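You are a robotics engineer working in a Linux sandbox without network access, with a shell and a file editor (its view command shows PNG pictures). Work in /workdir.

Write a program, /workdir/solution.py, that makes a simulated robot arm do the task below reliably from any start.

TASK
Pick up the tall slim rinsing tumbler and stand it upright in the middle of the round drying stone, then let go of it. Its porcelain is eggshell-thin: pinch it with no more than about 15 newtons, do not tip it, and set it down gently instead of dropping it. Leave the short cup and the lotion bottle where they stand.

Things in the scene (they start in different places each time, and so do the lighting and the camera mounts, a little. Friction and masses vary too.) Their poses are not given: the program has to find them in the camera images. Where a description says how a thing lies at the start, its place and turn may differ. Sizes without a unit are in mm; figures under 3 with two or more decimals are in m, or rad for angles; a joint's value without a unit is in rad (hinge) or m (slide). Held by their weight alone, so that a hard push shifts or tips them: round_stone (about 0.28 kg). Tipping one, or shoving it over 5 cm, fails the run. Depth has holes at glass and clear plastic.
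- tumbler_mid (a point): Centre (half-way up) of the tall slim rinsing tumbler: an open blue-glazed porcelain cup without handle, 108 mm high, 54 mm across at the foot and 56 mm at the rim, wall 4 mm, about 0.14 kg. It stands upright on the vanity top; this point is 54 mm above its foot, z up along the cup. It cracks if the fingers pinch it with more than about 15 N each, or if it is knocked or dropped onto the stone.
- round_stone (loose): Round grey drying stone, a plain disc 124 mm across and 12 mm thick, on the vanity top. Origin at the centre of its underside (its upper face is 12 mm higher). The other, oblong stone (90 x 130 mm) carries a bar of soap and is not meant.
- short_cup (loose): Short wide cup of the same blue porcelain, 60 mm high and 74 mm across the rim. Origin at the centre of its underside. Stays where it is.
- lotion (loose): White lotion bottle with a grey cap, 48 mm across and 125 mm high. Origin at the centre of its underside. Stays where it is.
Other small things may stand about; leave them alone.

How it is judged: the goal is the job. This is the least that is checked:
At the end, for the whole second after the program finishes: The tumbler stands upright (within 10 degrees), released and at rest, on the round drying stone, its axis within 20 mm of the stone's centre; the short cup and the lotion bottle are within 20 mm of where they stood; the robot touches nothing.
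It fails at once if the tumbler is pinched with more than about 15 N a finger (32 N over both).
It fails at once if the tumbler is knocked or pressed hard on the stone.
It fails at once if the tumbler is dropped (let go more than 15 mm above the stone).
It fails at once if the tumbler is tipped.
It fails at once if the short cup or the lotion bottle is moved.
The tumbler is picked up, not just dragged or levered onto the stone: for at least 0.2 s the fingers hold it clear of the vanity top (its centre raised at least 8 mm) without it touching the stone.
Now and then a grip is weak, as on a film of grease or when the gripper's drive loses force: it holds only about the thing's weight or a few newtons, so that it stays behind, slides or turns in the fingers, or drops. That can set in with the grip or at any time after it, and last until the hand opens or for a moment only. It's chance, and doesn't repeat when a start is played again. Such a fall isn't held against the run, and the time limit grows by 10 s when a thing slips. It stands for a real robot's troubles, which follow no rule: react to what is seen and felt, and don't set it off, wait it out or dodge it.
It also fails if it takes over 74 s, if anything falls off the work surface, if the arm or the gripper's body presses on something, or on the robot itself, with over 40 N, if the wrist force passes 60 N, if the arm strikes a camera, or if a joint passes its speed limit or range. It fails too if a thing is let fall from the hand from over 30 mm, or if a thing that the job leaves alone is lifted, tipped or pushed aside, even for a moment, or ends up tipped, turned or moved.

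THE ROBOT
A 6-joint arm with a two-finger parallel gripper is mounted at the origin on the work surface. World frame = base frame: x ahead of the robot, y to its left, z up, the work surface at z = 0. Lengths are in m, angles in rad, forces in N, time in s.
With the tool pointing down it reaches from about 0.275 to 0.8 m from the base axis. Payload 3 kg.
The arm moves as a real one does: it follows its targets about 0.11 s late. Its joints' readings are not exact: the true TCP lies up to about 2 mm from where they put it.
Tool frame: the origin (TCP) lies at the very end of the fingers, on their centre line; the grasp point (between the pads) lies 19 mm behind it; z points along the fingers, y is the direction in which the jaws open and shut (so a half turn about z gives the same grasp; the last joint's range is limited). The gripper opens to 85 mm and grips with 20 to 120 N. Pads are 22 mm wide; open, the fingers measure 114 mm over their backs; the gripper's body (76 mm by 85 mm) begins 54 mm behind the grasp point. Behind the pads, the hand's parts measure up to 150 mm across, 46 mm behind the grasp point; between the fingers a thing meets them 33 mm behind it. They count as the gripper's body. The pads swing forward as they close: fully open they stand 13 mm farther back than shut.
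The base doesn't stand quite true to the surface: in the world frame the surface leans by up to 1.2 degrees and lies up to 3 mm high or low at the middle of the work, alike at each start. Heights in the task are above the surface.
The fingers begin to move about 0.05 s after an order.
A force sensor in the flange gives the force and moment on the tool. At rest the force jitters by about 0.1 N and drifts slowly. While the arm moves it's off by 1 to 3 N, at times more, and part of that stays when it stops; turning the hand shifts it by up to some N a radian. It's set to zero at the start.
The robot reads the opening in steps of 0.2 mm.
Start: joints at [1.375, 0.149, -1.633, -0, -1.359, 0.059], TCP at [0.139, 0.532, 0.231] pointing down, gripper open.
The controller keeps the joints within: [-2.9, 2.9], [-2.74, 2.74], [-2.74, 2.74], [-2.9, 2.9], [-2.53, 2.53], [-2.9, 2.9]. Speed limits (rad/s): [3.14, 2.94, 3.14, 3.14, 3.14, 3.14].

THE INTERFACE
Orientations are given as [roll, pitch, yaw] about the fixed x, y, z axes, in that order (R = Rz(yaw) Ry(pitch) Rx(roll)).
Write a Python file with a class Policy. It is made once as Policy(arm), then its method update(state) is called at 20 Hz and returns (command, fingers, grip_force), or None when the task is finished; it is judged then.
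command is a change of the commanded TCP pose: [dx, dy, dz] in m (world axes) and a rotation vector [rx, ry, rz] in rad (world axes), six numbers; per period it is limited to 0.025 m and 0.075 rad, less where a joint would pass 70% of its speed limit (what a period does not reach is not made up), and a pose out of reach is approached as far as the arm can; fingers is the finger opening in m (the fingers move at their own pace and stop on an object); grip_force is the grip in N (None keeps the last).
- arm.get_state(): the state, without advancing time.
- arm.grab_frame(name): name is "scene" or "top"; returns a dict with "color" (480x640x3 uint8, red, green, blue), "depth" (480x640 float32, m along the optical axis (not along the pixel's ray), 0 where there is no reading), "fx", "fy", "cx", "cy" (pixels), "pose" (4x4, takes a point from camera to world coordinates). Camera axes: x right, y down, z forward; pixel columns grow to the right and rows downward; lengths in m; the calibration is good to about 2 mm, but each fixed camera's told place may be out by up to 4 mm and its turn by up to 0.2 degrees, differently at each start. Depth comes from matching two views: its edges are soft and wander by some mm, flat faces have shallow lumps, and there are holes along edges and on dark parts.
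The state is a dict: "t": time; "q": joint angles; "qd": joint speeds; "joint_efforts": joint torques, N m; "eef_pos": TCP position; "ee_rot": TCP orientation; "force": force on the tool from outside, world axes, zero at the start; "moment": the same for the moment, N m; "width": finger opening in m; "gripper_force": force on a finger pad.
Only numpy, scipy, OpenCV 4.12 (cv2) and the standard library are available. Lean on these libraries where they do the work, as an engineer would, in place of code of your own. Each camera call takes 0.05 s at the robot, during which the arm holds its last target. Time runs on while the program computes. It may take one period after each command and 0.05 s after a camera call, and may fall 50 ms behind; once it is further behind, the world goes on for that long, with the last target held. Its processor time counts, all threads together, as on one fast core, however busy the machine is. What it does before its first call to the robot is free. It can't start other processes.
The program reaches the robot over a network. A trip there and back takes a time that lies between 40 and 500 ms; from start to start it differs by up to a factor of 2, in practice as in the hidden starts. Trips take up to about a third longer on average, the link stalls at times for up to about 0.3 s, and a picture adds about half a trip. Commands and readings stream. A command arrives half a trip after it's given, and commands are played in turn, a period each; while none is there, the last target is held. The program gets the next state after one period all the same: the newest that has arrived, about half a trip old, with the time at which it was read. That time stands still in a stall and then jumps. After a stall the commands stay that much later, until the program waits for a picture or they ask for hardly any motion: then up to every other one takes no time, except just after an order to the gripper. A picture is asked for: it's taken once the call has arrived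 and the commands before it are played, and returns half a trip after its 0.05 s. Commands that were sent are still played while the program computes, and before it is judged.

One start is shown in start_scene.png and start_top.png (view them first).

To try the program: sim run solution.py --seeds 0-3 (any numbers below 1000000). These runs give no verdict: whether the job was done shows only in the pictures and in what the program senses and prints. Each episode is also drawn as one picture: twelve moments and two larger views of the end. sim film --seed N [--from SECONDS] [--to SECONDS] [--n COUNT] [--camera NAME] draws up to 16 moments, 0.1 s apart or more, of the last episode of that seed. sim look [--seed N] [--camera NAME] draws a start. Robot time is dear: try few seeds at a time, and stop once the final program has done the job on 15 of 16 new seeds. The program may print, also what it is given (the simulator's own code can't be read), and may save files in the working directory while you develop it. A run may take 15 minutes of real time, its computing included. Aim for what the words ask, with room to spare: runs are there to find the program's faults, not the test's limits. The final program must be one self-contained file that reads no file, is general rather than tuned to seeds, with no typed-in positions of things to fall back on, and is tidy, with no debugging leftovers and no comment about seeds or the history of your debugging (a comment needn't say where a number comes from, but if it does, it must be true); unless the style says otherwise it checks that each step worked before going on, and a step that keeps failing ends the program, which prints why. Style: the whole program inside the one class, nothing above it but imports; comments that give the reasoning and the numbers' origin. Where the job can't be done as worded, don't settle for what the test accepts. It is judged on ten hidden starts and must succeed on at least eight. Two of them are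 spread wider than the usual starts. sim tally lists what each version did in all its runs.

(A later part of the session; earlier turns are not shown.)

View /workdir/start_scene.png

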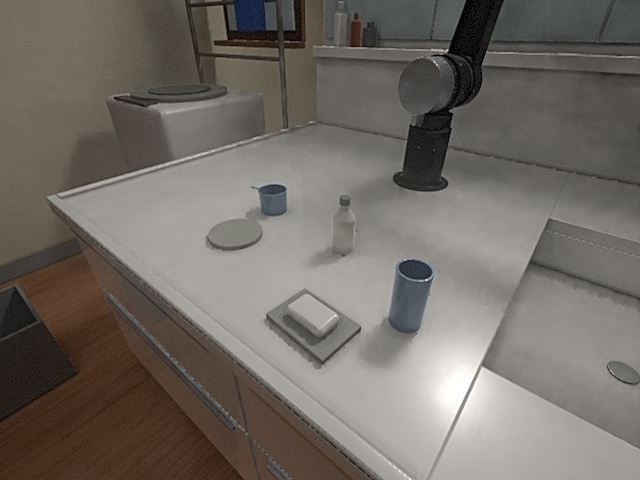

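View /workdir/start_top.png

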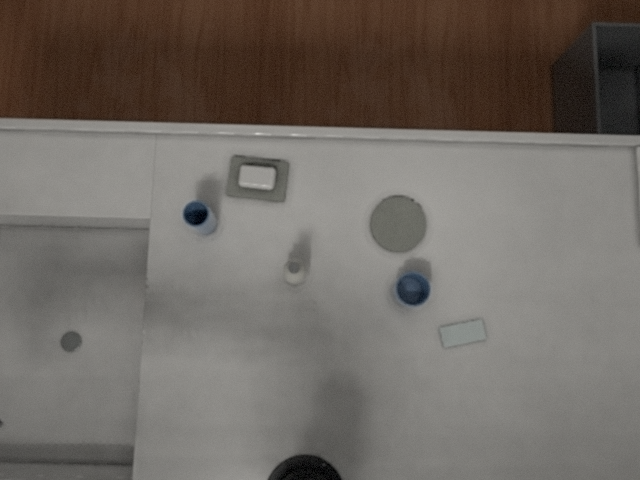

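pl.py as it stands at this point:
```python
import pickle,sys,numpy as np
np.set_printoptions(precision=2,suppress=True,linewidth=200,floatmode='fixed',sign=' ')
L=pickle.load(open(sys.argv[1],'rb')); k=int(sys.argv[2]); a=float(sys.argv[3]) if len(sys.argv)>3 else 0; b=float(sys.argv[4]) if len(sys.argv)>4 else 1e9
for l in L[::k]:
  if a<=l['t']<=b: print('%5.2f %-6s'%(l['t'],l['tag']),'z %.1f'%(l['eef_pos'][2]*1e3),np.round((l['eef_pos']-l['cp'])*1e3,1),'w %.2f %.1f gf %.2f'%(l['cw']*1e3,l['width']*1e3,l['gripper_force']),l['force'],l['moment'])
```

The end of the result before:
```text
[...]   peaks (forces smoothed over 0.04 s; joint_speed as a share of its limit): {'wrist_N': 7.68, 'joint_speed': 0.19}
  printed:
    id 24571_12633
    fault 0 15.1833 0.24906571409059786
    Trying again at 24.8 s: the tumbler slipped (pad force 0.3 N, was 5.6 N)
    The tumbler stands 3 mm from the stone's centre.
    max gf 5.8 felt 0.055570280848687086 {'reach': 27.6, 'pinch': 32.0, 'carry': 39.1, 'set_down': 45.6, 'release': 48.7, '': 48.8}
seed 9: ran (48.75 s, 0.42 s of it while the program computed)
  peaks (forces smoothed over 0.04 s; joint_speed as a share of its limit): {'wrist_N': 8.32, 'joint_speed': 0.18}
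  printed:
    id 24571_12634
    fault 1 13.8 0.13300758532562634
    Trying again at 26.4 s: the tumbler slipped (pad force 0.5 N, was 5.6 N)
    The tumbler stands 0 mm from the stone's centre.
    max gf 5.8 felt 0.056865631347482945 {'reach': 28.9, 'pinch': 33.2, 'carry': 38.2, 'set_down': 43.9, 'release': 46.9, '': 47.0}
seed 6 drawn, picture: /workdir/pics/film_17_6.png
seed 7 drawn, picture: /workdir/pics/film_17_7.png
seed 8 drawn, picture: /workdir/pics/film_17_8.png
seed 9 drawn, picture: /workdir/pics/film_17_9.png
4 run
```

```bash
cd /workdir; python3 pl.py data/L24571_12631.pkl 3 18.8 24;echo; python3 pl.py data/L24571_12631.pkl 3 28 42;echo;  python3 pl.py data/L24571_12634.pkl 4 13.4 24
```

View /workdir/pics/film_17_6.png

```text
18.89 carry  z 88.8 [-1.50 28.20  0.80] w 56.08 56.2 gf 5.69 [ 1.61 -2.40 -1.37] [-0.07 -0.07  0.10]
19.04 carry  z 88.7 [-1.20 28.30  0.80] w 56.08 56.2 gf 5.69 [ 1.08 -1.39 -1.13] [-0.06 -0.05  0.06]
19.18 carry  z 88.7 [-1.10 28.60  0.80] w 56.08 56.2 gf 5.69 [ 0.99 -2.15 -0.66] [-0.08 -0.05  0.09]
19.35 carry  z 88.6 [-1.00 27.50  0.80] w 56.08 56.2 gf 5.69 [ 1.18 -2.48 -0.92] [-0.08 -0.04  0.08]
19.49 carry  z 88.5 [-1.20 28.00  0.80] w 56.08 56.2 gf 5.69 [ 1.23 -2.24 -1.20] [-0.07 -0.04  0.08]
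19.64 carry  z 88.4 [-1.60 28.10  0.80] w 56.08 56.2 gf 5.69 [ 1.40 -2.25 -1.22] [-0.08 -0.06  0.09]
19.80 carry  z 88.4 [-1.40 21.70  0.80] w 56.08 56.5 gf 0.09 [ 1.61 -1.95 -0.42] [-0.07 -0.04  0.07]
19.95 carry  z 88.4 [-0.70 12.90  0.80] w 56.08 56.5 gf 0.15 [ 1.36 -1.74 -0.04] [-0.03 -0.03  0.08]
20.57 carry  z 88.0 [-0.10  0.70  0.50] w 56.08 56.5 gf 0.13 [ 1.26 -2.00  0.79] [-0.05 -0.03  0.07]
20.73 carry  z 88.0 [-0.40  4.20  0.50] w 56.08 56.5 gf 0.13 [ 1.19 -2.07  0.60] [-0.03 -0.04  0.07]
20.88 carry  z 88.0 [-0.80  7.70  0.50] w 56.08 56.5 gf 0.12 [ 1.02 -2.35  0.65] [-0.04 -0.04  0.07]
21.02 carry  z 88.6 [-0.20  6.80  1.10] w 56.08 56.5 gf 0.14 [ 0.64 -2.16 -0.13] [-0.01 -0.04  0.06]
21.18 carry  z 88.2 [-0.20  2.50  0.70] w 56.08 56.5 gf 0.13 [ 0.91 -2.02 -0.46] [-0.02 -0.05  0.08]
21.32 release z 88.0 [-0.00  0.50  0.50] w 56.98 56.5 gf 0.15 [ 1.76 -2.10  0.29] [-0.04 -0.06  0.08]
21.48 release z 88.0 [ 0.00  0.10  0.50] w 58.78 56.5 gf 0.15 [ 1.33 -2.03  0.79] [-0.05 -0.04  0.08]
21.63 release z 88.0 [ 0.00  0.10  0.50] w 61.48 57.3 gf 0.09 [ 1.56 -2.16  0.17] [-0.05 -0.05  0.09]
21.75 release z 88.0 [ 0.00  0.00  0.60] w 65.08 58.4 gf 0.00 [ 1.45 -2.55  1.01] [-0.09 -0.04  0.09]
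21.93 release z 88.0 [ 0.00  0.00  0.50] w 69.58 61.6 gf 0.00 [ 1.29 -2.13  0.36] [-0.08 -0.05  0.07]
22.08 release z 88.0 [ 0.00  0.00  0.60] w 74.98 64.9 gf 0.00 [ 1.41 -1.89  0.47] [-0.08 -0.05  0.09]
22.20 release z 88.1 [ 0.00  0.00  0.60] w 81.28 67.9 gf 0.00 [ 1.43 -1.97  0.90] [-0.09 -0.05  0.08]
22.36 release z 88.1 [ 0.00  0.00  0.60] w 85.00 72.9 gf 0.00 [ 1.09 -2.19  0.62] [-0.08 -0.03  0.07]
22.53 release z 88.1 [ 0.00  0.00  0.50] w 85.00 80.7 gf 0.00 [ 1.16 -2.05  0.52] [-0.09 -0.03  0.07]
22.67 release z 88.0 [-0.00  0.10 -2.80] w 85.00 85.0 gf 0.00 [ 0.74 -2.04 -0.26] [-0.05 -0.05  0.06]
22.83 release z 88.0 [ -0.20   0.20 -14.60] w 85.00 85.0 gf 0.00 [ 1.16 -1.65 -0.39] [-0.05 -0.03  0.06]
22.98 release z 88.2 [ -0.70   0.30 -31.60] w 85.00 85.0 gf 0.00 [ 1.15 -1.59 -0.04] [-0.05 -0.05  0.06]
23.13 release z 92.0 [ -2.20   0.70 -45.30] w 85.00 85.0 gf 0.00 [ 0.95 -2.72 -1.45] [-0.05 -0.05  0.08]
23.28 release z 108.6 [ -1.50   0.70 -46.30] w 85.00 85.0 gf 0.00 [ 1.96 -2.55 -0.61] [-0.08 -0.07  0.10]
23.43 release z 127.6 [ -0.40   0.70 -41.50] w 85.00 85.0 gf 0.00 [ 1.03 -2.39 -0.40] [-0.08 -0.05  0.07]
23.58 release z 146.7 [ -0.20   0.70 -28.30] w 85.00 85.0 gf 0.00 [ 1.89 -2.78  0.81] [-0.09 -0.07  0.10]
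23.73 release z 162.4 [  0.10   0.70 -13.10] w 85.00 85.0 gf 0.00 [ 0.33 -2.82 -0.23] [-0.06 -0.04  0.05]
23.87 release z 173.0 [ 0.40  0.60 -2.50] w 85.00 85.0 gf 0.00 [ 1.44 -2.35 -0.21] [-0.06 -0.08  0.11]

28.06 pinch  z 78.0 [ 0.20  0.50  0.50] w 67.50 71.1 gf 0.00 [ 0.90 -2.66  0.76] [-0.10 -0.02  0.07]
28.23 pinch  z 78.0 [ 0.20  0.40  0.50] w 66.00 69.2 gf 0.00 [ 0.96 -2.70  0.56] [-0.11 -0.03  0.06]
28.38 pinch  z 78.0 [ 0.20  0.50  0.50] w 64.50 67.5 gf 0.00 [ 0.99 -2.50  0.58] [-0.11 -0.03  0.07]
28.52 pinch  z 78.0 [ 0.20  0.50  0.50] w 63.00 66.2 gf 0.00 [ 1.06 -2.53  0.58] [-0.10 -0.02  0.07]
28.68 pinch  z 78.0 [ 0.20  0.50  0.50] w 61.50 64.7 gf 0.00 [ 1.16 -2.84  0.27] [-0.10 -0.04  0.07]
28.80 pinch  z 78.0 [ 0.20  0.50  0.50] w 60.00 63.6 gf 0.00 [ 1.05 -2.68  0.29] [-0.09 -0.02  0.08]
28.98 pinch  z 78.0 [ 0.20  0.50  0.50] w 58.50 61.8 gf 0.00 [ 0.94 -2.74  0.22] [-0.09 -0.03  0.07]
29.12 pinch  z 78.0 [ 0.20  0.40  0.50] w 57.81 60.1 gf 0.00 [ 0.94 -3.05  0.29] [-0.10 -0.03  0.06]
29.27 pinch  z 78.0 [ 0.20  0.40  0.50] w 57.81 58.6 gf 0.00 [ 0.79 -3.19  0.13] [-0.11 -0.02  0.09]
29.43 pinch  z 78.0 [ 0.20  0.50  0.50] w 57.54 57.8 gf 0.00 [ 0.96 -2.89  0.38] [-0.10 -0.02  0.07]
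29.58 pinch  z 78.0 [ 0.20  0.50  0.50] w 57.54 57.8 gf 0.00 [ 1.00 -2.93  0.41] [-0.10 -0.02  0.07]
29.72 pinch  z 78.0 [ 0.20  0.50  0.50] w 57.17 57.5 gf 0.00 [ 1.04 -3.26  0.30] [-0.10 -0.03  0.08]
29.88 pinch  z 78.0 [ 0.20  0.50  0.50] w 57.17 57.5 gf 0.00 [ 0.92 -2.84  0.28] [-0.10 -0.03  0.07]
30.02 pinch  z 78.0 [ 0.20  0.50  0.50] w 56.98 57.3 gf 0.00 [ 1.07 -2.81  0.48] [-0.10 -0.03  0.07]
30.18 pinch  z 78.0 [ 0.20  0.50  0.50] w 56.80 57.1 gf 0.00 [ 0.79 -2.78  0.23] [-0.11 -0.04  0.05]
30.32 pinch  z 78.0 [ 0.20  0.50  0.50] w 56.80 57.1 gf 0.00 [ 0.94 -3.08  0.41] [-0.11 -0.03  0.07]
30.48 pinch  z 78.0 [ 0.20  0.50  0.50] w 56.43 56.7 gf 0.00 [ 0.83 -3.02  0.43] [-0.11 -0.03  0.06]
30.63 pinch  z 78.0 [ 0.20  0.50  0.50] w 56.43 56.7 gf 0.00 [ 0.78 -3.27  0.45] [-0.10 -0.04  0.07]
30.78 pinch  z 78.0 [ 0.20  0.50  0.50] w 56.05 56.4 gf 0.00 [ 1.04 -3.06  0.57] [-0.13 -0.05  0.07]
30.84 pinch  z 78.0 [ 0.20  0.40  0.50] w 56.05 56.4 gf 0.00 [ 1.16 -2.78  0.23] [-0.11 -0.03  0.08]
31.07 pinch  z 78.0 [ 0.20  0.50  0.50] w 55.87 56.2 gf 0.00 [ 0.59 -2.89  0.41] [-0.11 -0.03  0.06]
31.21 pinch  z 78.0 [ 0.20  0.40  0.50] w 55.68 56.0 gf 0.10 [ 1.03 -3.19  0.73] [-0.14 -0.04  0.07]
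31.38 pinch  z 78.0 [ 0.20  0.40  0.50] w 55.68 56.0 gf 0.10 [ 0.80 -3.04  0.62] [-0.14 -0.03  0.06]
31.52 pinch  z 78.0 [ 0.10  0.50  0.50] w 55.50 55.8 gf 0.17 [ 0.48 -3.38  1.12] [-0.17 -0.04  0.06]
31.68 pinch  z 78.0 [ 0.10  0.60  0.50] w 55.31 55.6 gf 0.18 [ 0.92 -3.25  0.57] [-0.16 -0.04  0.08]
31.82 pinch  z 78.0 [ 0.10  0.60  0.50] w 55.31 55.6 gf 0.18 [ 0.67 -3.14  0.53] [-0.16 -0.02  0.06]
31.98 pinch  z 78.0 [ 0.00  0.80  0.50] w 54.94 55.2 gf 0.18 [ 0.56 -3.09  0.79] [-0.17 -0.03  0.06]
32.12 pinch  z 78.0 [ 0.10  0.80  0.50] w 54.94 55.2 gf 0.18 [ 0.51 -3.17  0.90] [-0.17 -0.02  0.06]
32.27 pinch  z 78.0 [ 0.00  0.90  0.50] w 54.76 55.1 gf 0.18 [ 0.72 -3.19  0.71] [-0.16 -0.04  0.06]
32.43 pinch  z 78.0 [-0.00  1.00  0.60] w 54.57 54.9 gf 0.29 [ 0.60 -3.04  0.76] [-0.17 -0.03  0.04]
32.57 pinch  z 78.0 [-0.00  1.00  0.50] w 54.57 54.9 gf 0.30 [ 0.44 -3.00  1.17] [-0.18 -0.02  0.07]
32.73 pinch  z 78.1 [ 0.00  1.00  0.60] w 54.45 54.7 gf 5.12 [ 0.89 -3.73  3.82] [-0.28 -0.03  0.06]
32.88 pinch  z 78.1 [ 0.00  1.00  0.60] w 54.45 54.7 gf 5.12 [ 0.82 -3.55  3.73] [-0.27 -0.02  0.06]
33.44 carry  z 77.9 [-0.00  0.70  0.10] w 54.45 54.7 gf 8.02 [ 1.09 -3.59 12.02] [-0.20 -0.08  0.09]
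33.60 carry  z 77.9 [-0.00  0.80 -2.10] w 54.45 54.7 gf 8.02 [ 1.55 -3.80 12.21] [-0.19 -0.07  0.09]
33.73 carry  z 77.9 [-0.10  0.80 -5.90] w 54.45 54.7 gf 8.02 [ 1.30 -3.61 12.29] [-0.20 -0.08  0.08]
33.90 carry  z 77.9 [-0.10  0.80 -8.70] w 54.45 54.7 gf 8.02 [ 1.48 -3.69 12.24] [-0.19 -0.09  0.08]
34.02 carry  z 77.9 [-0.20  0.80 -9.50] w 54.45 54.7 gf 8.01 [ 1.80 -3.69 12.15] [-0.22 -0.12  0.09]
34.19 carry  z 78.0 [-2.20  0.80 -9.50] w 54.45 54.7 gf 6.74 [ 4.75 -2.74  9.01] [-0.21 -0.51  0.10]
34.33 carry  z 78.8 [-4.10  1.10 -8.70] w 54.45 54.5 gf 7.09 [ 0.96 -2.20 -1.52] [-0.05  0.01  0.08]
34.50 carry  z 84.1 [-1.60  0.80 -3.40] w 54.45 54.5 gf 7.10 [ 1.16 -2.88 -1.13] [-0.07 -0.07  0.06]
34.64 carry  z 86.6 [-0.40  0.60 -0.90] w 54.45 54.5 gf 7.10 [ 1.20 -2.09 -1.46] [-0.05 -0.05  0.06]
34.79 set_down z 87.4 [-0.10  0.60 -0.00] w 54.61 54.5 gf 7.10 [ 0.40 -2.37 -1.66] [-0.05 -0.02  0.03]
35.31 set_down z 88.0 [ 0.20  0.50  0.60] w 54.61 54.5 gf 7.10 [ 0.29 -2.05 -1.75] [-0.04 -0.03  0.03]
35.83 set_down z 88.1 [ 0.20  0.50  0.60] w 54.67 54.7 gf 5.15 [ 0.09 -2.29 -1.82] [-0.03 -0.02  0.03]
36.33 set_down z 88.1 [ 0.20  0.50  0.60] w 54.69 54.7 gf 3.61 [ 0.33 -1.75 -2.12] [-0.03 -0.03  0.04]
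36.48 set_down z 88.1 [ 0.20  0.50  0.60] w 54.69 54.7 gf 3.61 [ 0.28 -2.24 -2.29] [-0.03 -0.03  0.02]
37.02 set_down z 88.1 [ 0.20  0.50  0.90] w 54.69 54.7 gf 3.07 [ 0.27 -2.34 -2.00] [-0.03 -0.04  0.04]
37.17 set_down z 88.1 [ 0.20  0.50  2.00] w 54.69 54.7 gf 3.07 [ 0.29 -1.76 -1.89] [-0.03 -0.03  0.04]
37.30 set_down z 88.1 [ 0.20  0.50  3.60] w 54.69 54.7 gf 3.07 [ 0.39 -1.87 -2.08] [-0.03 -0.04  0.03]
37.46 set_down z 88.1 [ 0.10 -0.20  5.20] w 54.69 54.7 gf 3.07 [ 0.42 -2.97 -1.74] [-0.08 -0.03  0.06]
37.59 set_down z 88.1 [ 0.10 -0.40  6.00] w 54.69 54.7 gf 3.07 [ 0.54 -2.61 -1.45] [-0.05 -0.03  0.05]
37.74 set_down z 88.1 [ 1.10 -0.50  6.10] w 54.69 54.7 gf 3.07 [ 0.95 -2.95 -1.71] [-0.07 -0.04  0.06]
37.91 set_down z 87.5 [ 2.40 -0.70  5.60] w 54.69 54.7 gf 3.07 [ 1.30 -2.33 -1.48] [-0.06 -0.05  0.07]
38.06 set_down z 85.4 [ 2.20 -0.20  3.60] w 54.69 54.7 gf 3.07 [ 2.14 -2.36 -0.84] [-0.09 -0.06  0.10]
38.22 set_down z 83.7 [ 1.10 -0.10  2.20] w 54.69 54.7 gf 3.07 [ 1.20 -2.27 -1.70] [-0.05 -0.05  0.09]
38.35 set_down z 82.9 [ 0.40  0.00  1.70] w 54.69 54.7 gf 3.07 [ 0.98 -2.82 -0.94] [-0.09 -0.03  0.07]
38.49 set_down z 82.4 [ 0.30  0.10  1.60] w 54.69 54.7 gf 3.07 [ 0.97 -2.05 -0.41] [-0.08 -0.04  0.06]
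38.66 set_down z 82.0 [ 0.10  0.10  1.40] w 54.69 54.7 gf 3.07 [ 1.18 -2.47 -0.57] [-0.09 -0.03  0.07]
38.81 set_down z 81.6 [ 0.10  0.10  1.30] w 54.69 54.7 gf 3.07 [ 1.36 -2.55 -0.61] [-0.09 -0.04  0.06]
38.96 set_down z 81.3 [ 0.10  0.10  1.30] w 54.69 54.7 gf 3.07 [ 0.99 -2.18 -0.34] [-0.09 -0.04  0.06]
39.11 set_down z 81.0 [ 0.00  0.10  1.30] w 54.69 54.7 gf 3.07 [ 0.61 -2.03 -0.57] [-0.09 -0.04  0.05]
39.26 set_down z 80.7 [ 0.00  0.10  1.30] w 54.69 54.7 gf 3.07 [ 0.46 -2.17 -0.42] [-0.09 -0.02  0.04]
39.41 set_down z 80.4 [ 0.00  0.10  1.30] w 54.69 54.7 gf 3.07 [ 0.60 -2.19 -0.97] [-0.09 -0.02  0.04]
39.54 set_down z 80.1 [ 0.00  0.10  1.30] w 54.69 54.7 gf 3.07 [ 0.43 -2.52 -0.86] [-0.09 -0.02  0.03]
39.69 set_down z 79.8 [ 0.00  0.10  1.30] w 54.69 54.7 gf 3.07 [ 0.25 -2.69 -0.51] [-0.10  0.00  0.03]
39.87 set_down z 79.5 [ 0.00  0.10  1.30] w 54.69 54.7 gf 3.07 [ 0.62 -2.84 -0.66] [-0.10 -0.03  0.06]
40.01 set_down z 79.2 [ 0.00  0.10  1.30] w 54.69 54.7 gf 3.07 [ 0.74 -2.67 -0.77] [-0.09 -0.03  0.07]
40.16 set_down z 78.9 [ 0.00  0.10  1.30] w 54.69 54.7 gf 3.07 [ 0.90 -2.54 -0.27] [-0.10 -0.03  0.06]
40.32 set_down z 78.6 [ 0.00  0.10  1.30] w 54.69 54.7 gf 3.07 [ 0.46 -2.10 -0.15] [-0.10 -0.01  0.05]
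40.45 set_down z 78.3 [ 0.00  0.10  1.30] w 54.69 54.7 gf 3.07 [ 0.53 -1.95 -0.62] [-0.08 -0.02  0.05]
40.61 set_down z 78.1 [ 0.10  0.00  1.30] w 54.69 54.7 gf 3.08 [ 1.17 -1.74  0.76] [-0.08 -0.07  0.05]
40.75 set_down z 78.0 [ 0.30  0.00  1.40] w 54.69 54.7 gf 3.05 [ 1.28 -1.75  1.98] [-0.01 -0.12  0.05]
41.32 release z 77.4 [ 0.50 -0.00  0.80] w 55.59 54.7 gf 1.77 [ 2.11 -3.18  3.05] [-0.18 -0.19  0.08]
41.46 release z 76.6 [-0.50  0.10 -0.00] w 57.39 54.7 gf 0.14 [ 1.17 -2.67  0.67] [-0.14 -0.07  0.07]
41.61 release z 76.5 [-0.70  0.10 -0.20] w 60.09 55.6 gf 0.00 [ 0.75 -2.30  0.19] [-0.09 -0.03  0.06]
41.75 release z 76.5 [-0.70  0.10 -0.10] w 63.69 57.3 gf 0.00 [ 0.85 -2.59  0.11] [-0.08 -0.03  0.05]
41.91 release z 76.5 [-0.70  0.10 -0.10] w 68.19 60.1 gf 0.00 [ 0.89 -2.40  0.07] [-0.08 -0.04  0.05]

13.67 carry  z 91.6 [-1.50  2.90  0.50] w 56.66 56.7 gf 5.82 [-1.51 -1.89 -2.97] [ 0.00 -0.05  0.05]
13.87 carry  z 91.7 [-6.50 11.60  0.70] w 56.66 56.7 gf 5.83 [-1.44 -1.29 -3.22] [ 0.06 -0.02  0.04]
14.07 carry  z 92.3 [-8.00 14.90  1.50] w 56.66 56.9 gf 3.02 [-1.48 -1.41 -2.74] [ 0.01 -0.04  0.02]
14.27 set_down z 93.9 [-1.90  5.70  3.20] w 56.66 57.1 gf 0.53 [-1.87 -0.37 -1.48] [ 0.08  0.01  0.02]
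14.79 set_down z 91.8 [ 0.50  0.20  2.70] w 56.66 57.1 gf 0.46 [-0.87 -1.38  0.58] [ 0.01 -0.08  0.04]
14.97 set_down z 91.5 [ 0.40  0.10  6.10] w 56.66 57.1 gf 0.46 [-0.82 -1.50  0.92] [-0.01 -0.09  0.04]
15.17 set_down z 89.8 [-0.10 -0.10  5.30] w 56.66 57.1 gf 0.51 [ 0.71 -1.77  1.03] [-0.07 -0.15  0.04]
15.38 set_down z 87.3 [ 1.60  0.70  3.20] w 56.66 57.1 gf 0.53 [-2.04 -1.48  0.40] [ 0.01  0.11  0.05]
15.59 set_down z 85.9 [ 1.20  0.50  3.50] w 56.66 57.1 gf 0.50 [-0.40 -1.15  0.41] [ 0.04 -0.11  0.03]
15.78 set_down z 84.9 [ 0.70  0.20  4.80] w 56.66 57.1 gf 0.53 [-0.17 -0.99  0.66] [-0.05 -0.15  0.02]
15.99 set_down z 82.1 [ 0.30 -0.10  4.30] w 56.66 57.1 gf 0.58 [-0.28 -1.98  1.03] [-0.12 -0.13  0.03]
16.18 set_down z 79.9 [ 0.20 -0.20  4.40] w 56.66 57.1 gf 0.55 [-1.18 -2.02  0.59] [-0.10 -0.11  0.04]
16.39 set_down z 77.4 [ 0.20 -0.20  3.60] w 56.66 57.1 gf 0.51 [-0.92 -1.85  0.98] [-0.01 -0.04  0.04]
16.58 set_down z 75.3 [ 0.20 -0.20  1.90] w 56.66 57.1 gf 0.54 [-1.29 -1.73 -0.07] [ 0.06 -0.01  0.05]
16.78 set_down z 74.1 [ 0.20 -0.20  0.70] w 56.66 57.1 gf 0.59 [-1.89 -1.36  0.85] [ 0.11  0.04  0.04]
16.98 set_down z 74.1 [ 0.40 -0.60  0.90] w 56.66 57.1 gf 0.65 [-1.23 -1.36  0.72] [ 0.13  0.07  0.04]
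17.18 set_down z 74.0 [ 0.50 -0.60  1.30] w 56.66 57.1 gf 0.64 [-1.58 -1.46  0.76] [ 0.10  0.09  0.05]
17.38 set_down z 73.9 [ 0.40  0.10  1.60] w 56.66 57.1 gf 0.57 [-0.87 -2.82  0.45] [-0.14 -0.07  0.03]
17.58 set_down z 73.0 [ 0.30  0.10  1.10] w 56.66 57.1 gf 0.60 [-0.54 -2.35  1.75] [-0.13 -0.11  0.04]
17.79 set_down z 72.8 [ 0.30  0.20  1.30] w 56.66 57.1 gf 0.52 [-1.27 -2.13  1.82] [-0.12  0.00  0.02]
17.97 set_down z 72.2 [ 0.10  0.00  1.10] w 56.66 57.1 gf 0.53 [-0.77 -1.34  1.63] [-0.04 -0.12  0.04]
18.19 set_down z 71.9 [ 0.10  0.00  1.10] w 56.66 57.1 gf 0.57 [-1.10 -1.74  1.64] [-0.13 -0.08  0.02]
18.39 set_down z 71.6 [ 0.10  0.10  1.20] w 56.66 57.1 gf 0.53 [-0.95 -1.94  1.21] [-0.12 -0.01  0.02]
18.58 set_down z 71.3 [ 0.30  0.10  1.30] w 56.66 57.1 gf 0.52 [-1.29 -1.60  1.01] [-0.09  0.02  0.02]
18.78 set_down z 71.0 [ 0.40  0.20  1.40] w 56.66 57.1 gf 0.52 [-1.13 -1.50  0.63] [-0.05  0.04  0.02]
18.98 set_down z 70.2 [ 0.10  0.00  1.10] w 56.66 57.1 gf 0.52 [-0.79 -1.42  1.07] [-0.01 -0.13  0.04]
19.19 set_down z 69.9 [ 0.10 -0.00  1.10] w 56.66 57.1 gf 0.53 [-0.83 -2.28  0.99] [-0.08 -0.05  0.03]
19.38 set_down z 69.6 [ 0.20  0.00  1.30] w 56.66 57.1 gf 0.52 [-0.63 -1.92  0.56] [-0.06  0.01  0.04]
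19.59 set_down z 69.3 [ 0.20  0.40  1.30] w 56.66 57.1 gf 0.58 [-0.71 -2.58  0.81] [-0.15 -0.08  0.04]
19.78 set_down z 69.0 [ 0.30  0.50  1.40] w 56.66 57.1 gf 0.50 [-0.78 -1.87  1.05] [-0.08 -0.01  0.04]
19.98 set_down z 68.2 [-0.10  0.30  1.00] w 56.66 57.1 gf 0.52 [-0.83 -1.44  0.33] [-0.04 -0.13  0.04]
20.18 set_down z 67.9 [-0.10  0.30  1.10] w 56.66 57.1 gf 0.55 [-0.65 -1.89  0.30] [-0.12 -0.09  0.04]
20.39 set_down z 67.6 [-0.00  0.30  1.20] w 56.66 57.1 gf 0.51 [-1.35 -1.74  0.25] [-0.09 -0.03  0.02]
20.58 set_down z 67.3 [ 0.10  0.40  1.30] w 56.66 57.1 gf 0.50 [-1.77 -2.09  0.67] [-0.06  0.02  0.02]
20.79 set_down z 67.0 [ 0.30  0.40  1.40] w 56.66 57.1 gf 0.50 [-1.63 -1.75  0.38] [-0.03  0.04  0.03]
20.99 set_down z 66.2 [-0.10  0.20  1.00] w 56.66 57.1 gf 0.50 [-0.18 -2.14  0.70] [ 0.00 -0.11  0.04]
21.19 set_down z 66.0 [-0.10  0.20  1.20] w 56.66 57.1 gf 0.51 [-0.62 -2.01 -0.01] [-0.06 -0.06  0.04]
21.38 set_down z 65.6 [-0.00  0.30  1.20] w 56.66 57.1 gf 0.50 [-1.62 -1.84  0.30] [-0.04 -0.00  0.03]
21.58 set_down z 65.3 [ 0.10  0.30  1.30] w 56.66 57.1 gf 0.50 [-1.36 -1.23  0.37] [-0.02  0.04  0.03]
21.79 set_down z 65.0 [ 0.30  0.40  1.40] w 56.66 57.1 gf 0.51 [-2.06 -0.98  0.27] [ 0.03  0.06  0.03]
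21.98 set_down z 64.3 [ 0.00  0.20  1.10] w 56.66 57.1 gf 0.41 [-1.11 -0.78 -0.11] [ 0.06 -0.08  0.01]
22.18 set_down z 63.9 [-0.10  0.20  1.10] w 56.66 57.1 gf 0.36 [-0.77 -0.78  0.39] [ 0.00 -0.00  0.02]
22.38 set_down z 63.6 [-0.00  0.20  1.00] w 56.66 57.1 gf 0.36 [-1.81 -0.95 -0.22] [ 0.01  0.03  0.03]
22.57 set_down z 63.3 [ 0.10  0.30  0.80] w 56.66 57.1 gf 0.38 [-1.45 -0.90  0.22] [ 0.03  0.05  0.04]
22.78 set_down z 63.1 [ 0.20  0.30  0.70] w 56.66 57.1 gf 0.39 [-1.71 -0.90  0.46] [ 0.06  0.08  0.03]
23.31 release z 63.1 [ 0.20  0.30  0.60] w 58.06 57.1 gf 0.39 [-1.77 -1.19  0.47] [ 0.06  0.08  0.04]
23.50 release z 63.1 [ 0.10  0.30  0.60] w 61.06 57.8 gf 0.00 [-0.64 -1.45 -0.23] [ 0.02 -0.03  0.02]
23.71 release z 62.6 [-0.40  0.00  0.10] w 65.66 60.4 gf 0.00 [-0.96 -1.82 -0.50] [-0.00 -0.03  0.03]
23.90 release z 62.6 [-0.40  0.00  0.10] w 71.86 64.0 gf 0.00 [-0.82 -1.91 -0.37] [ 0.01 -0.02  0.04]
```

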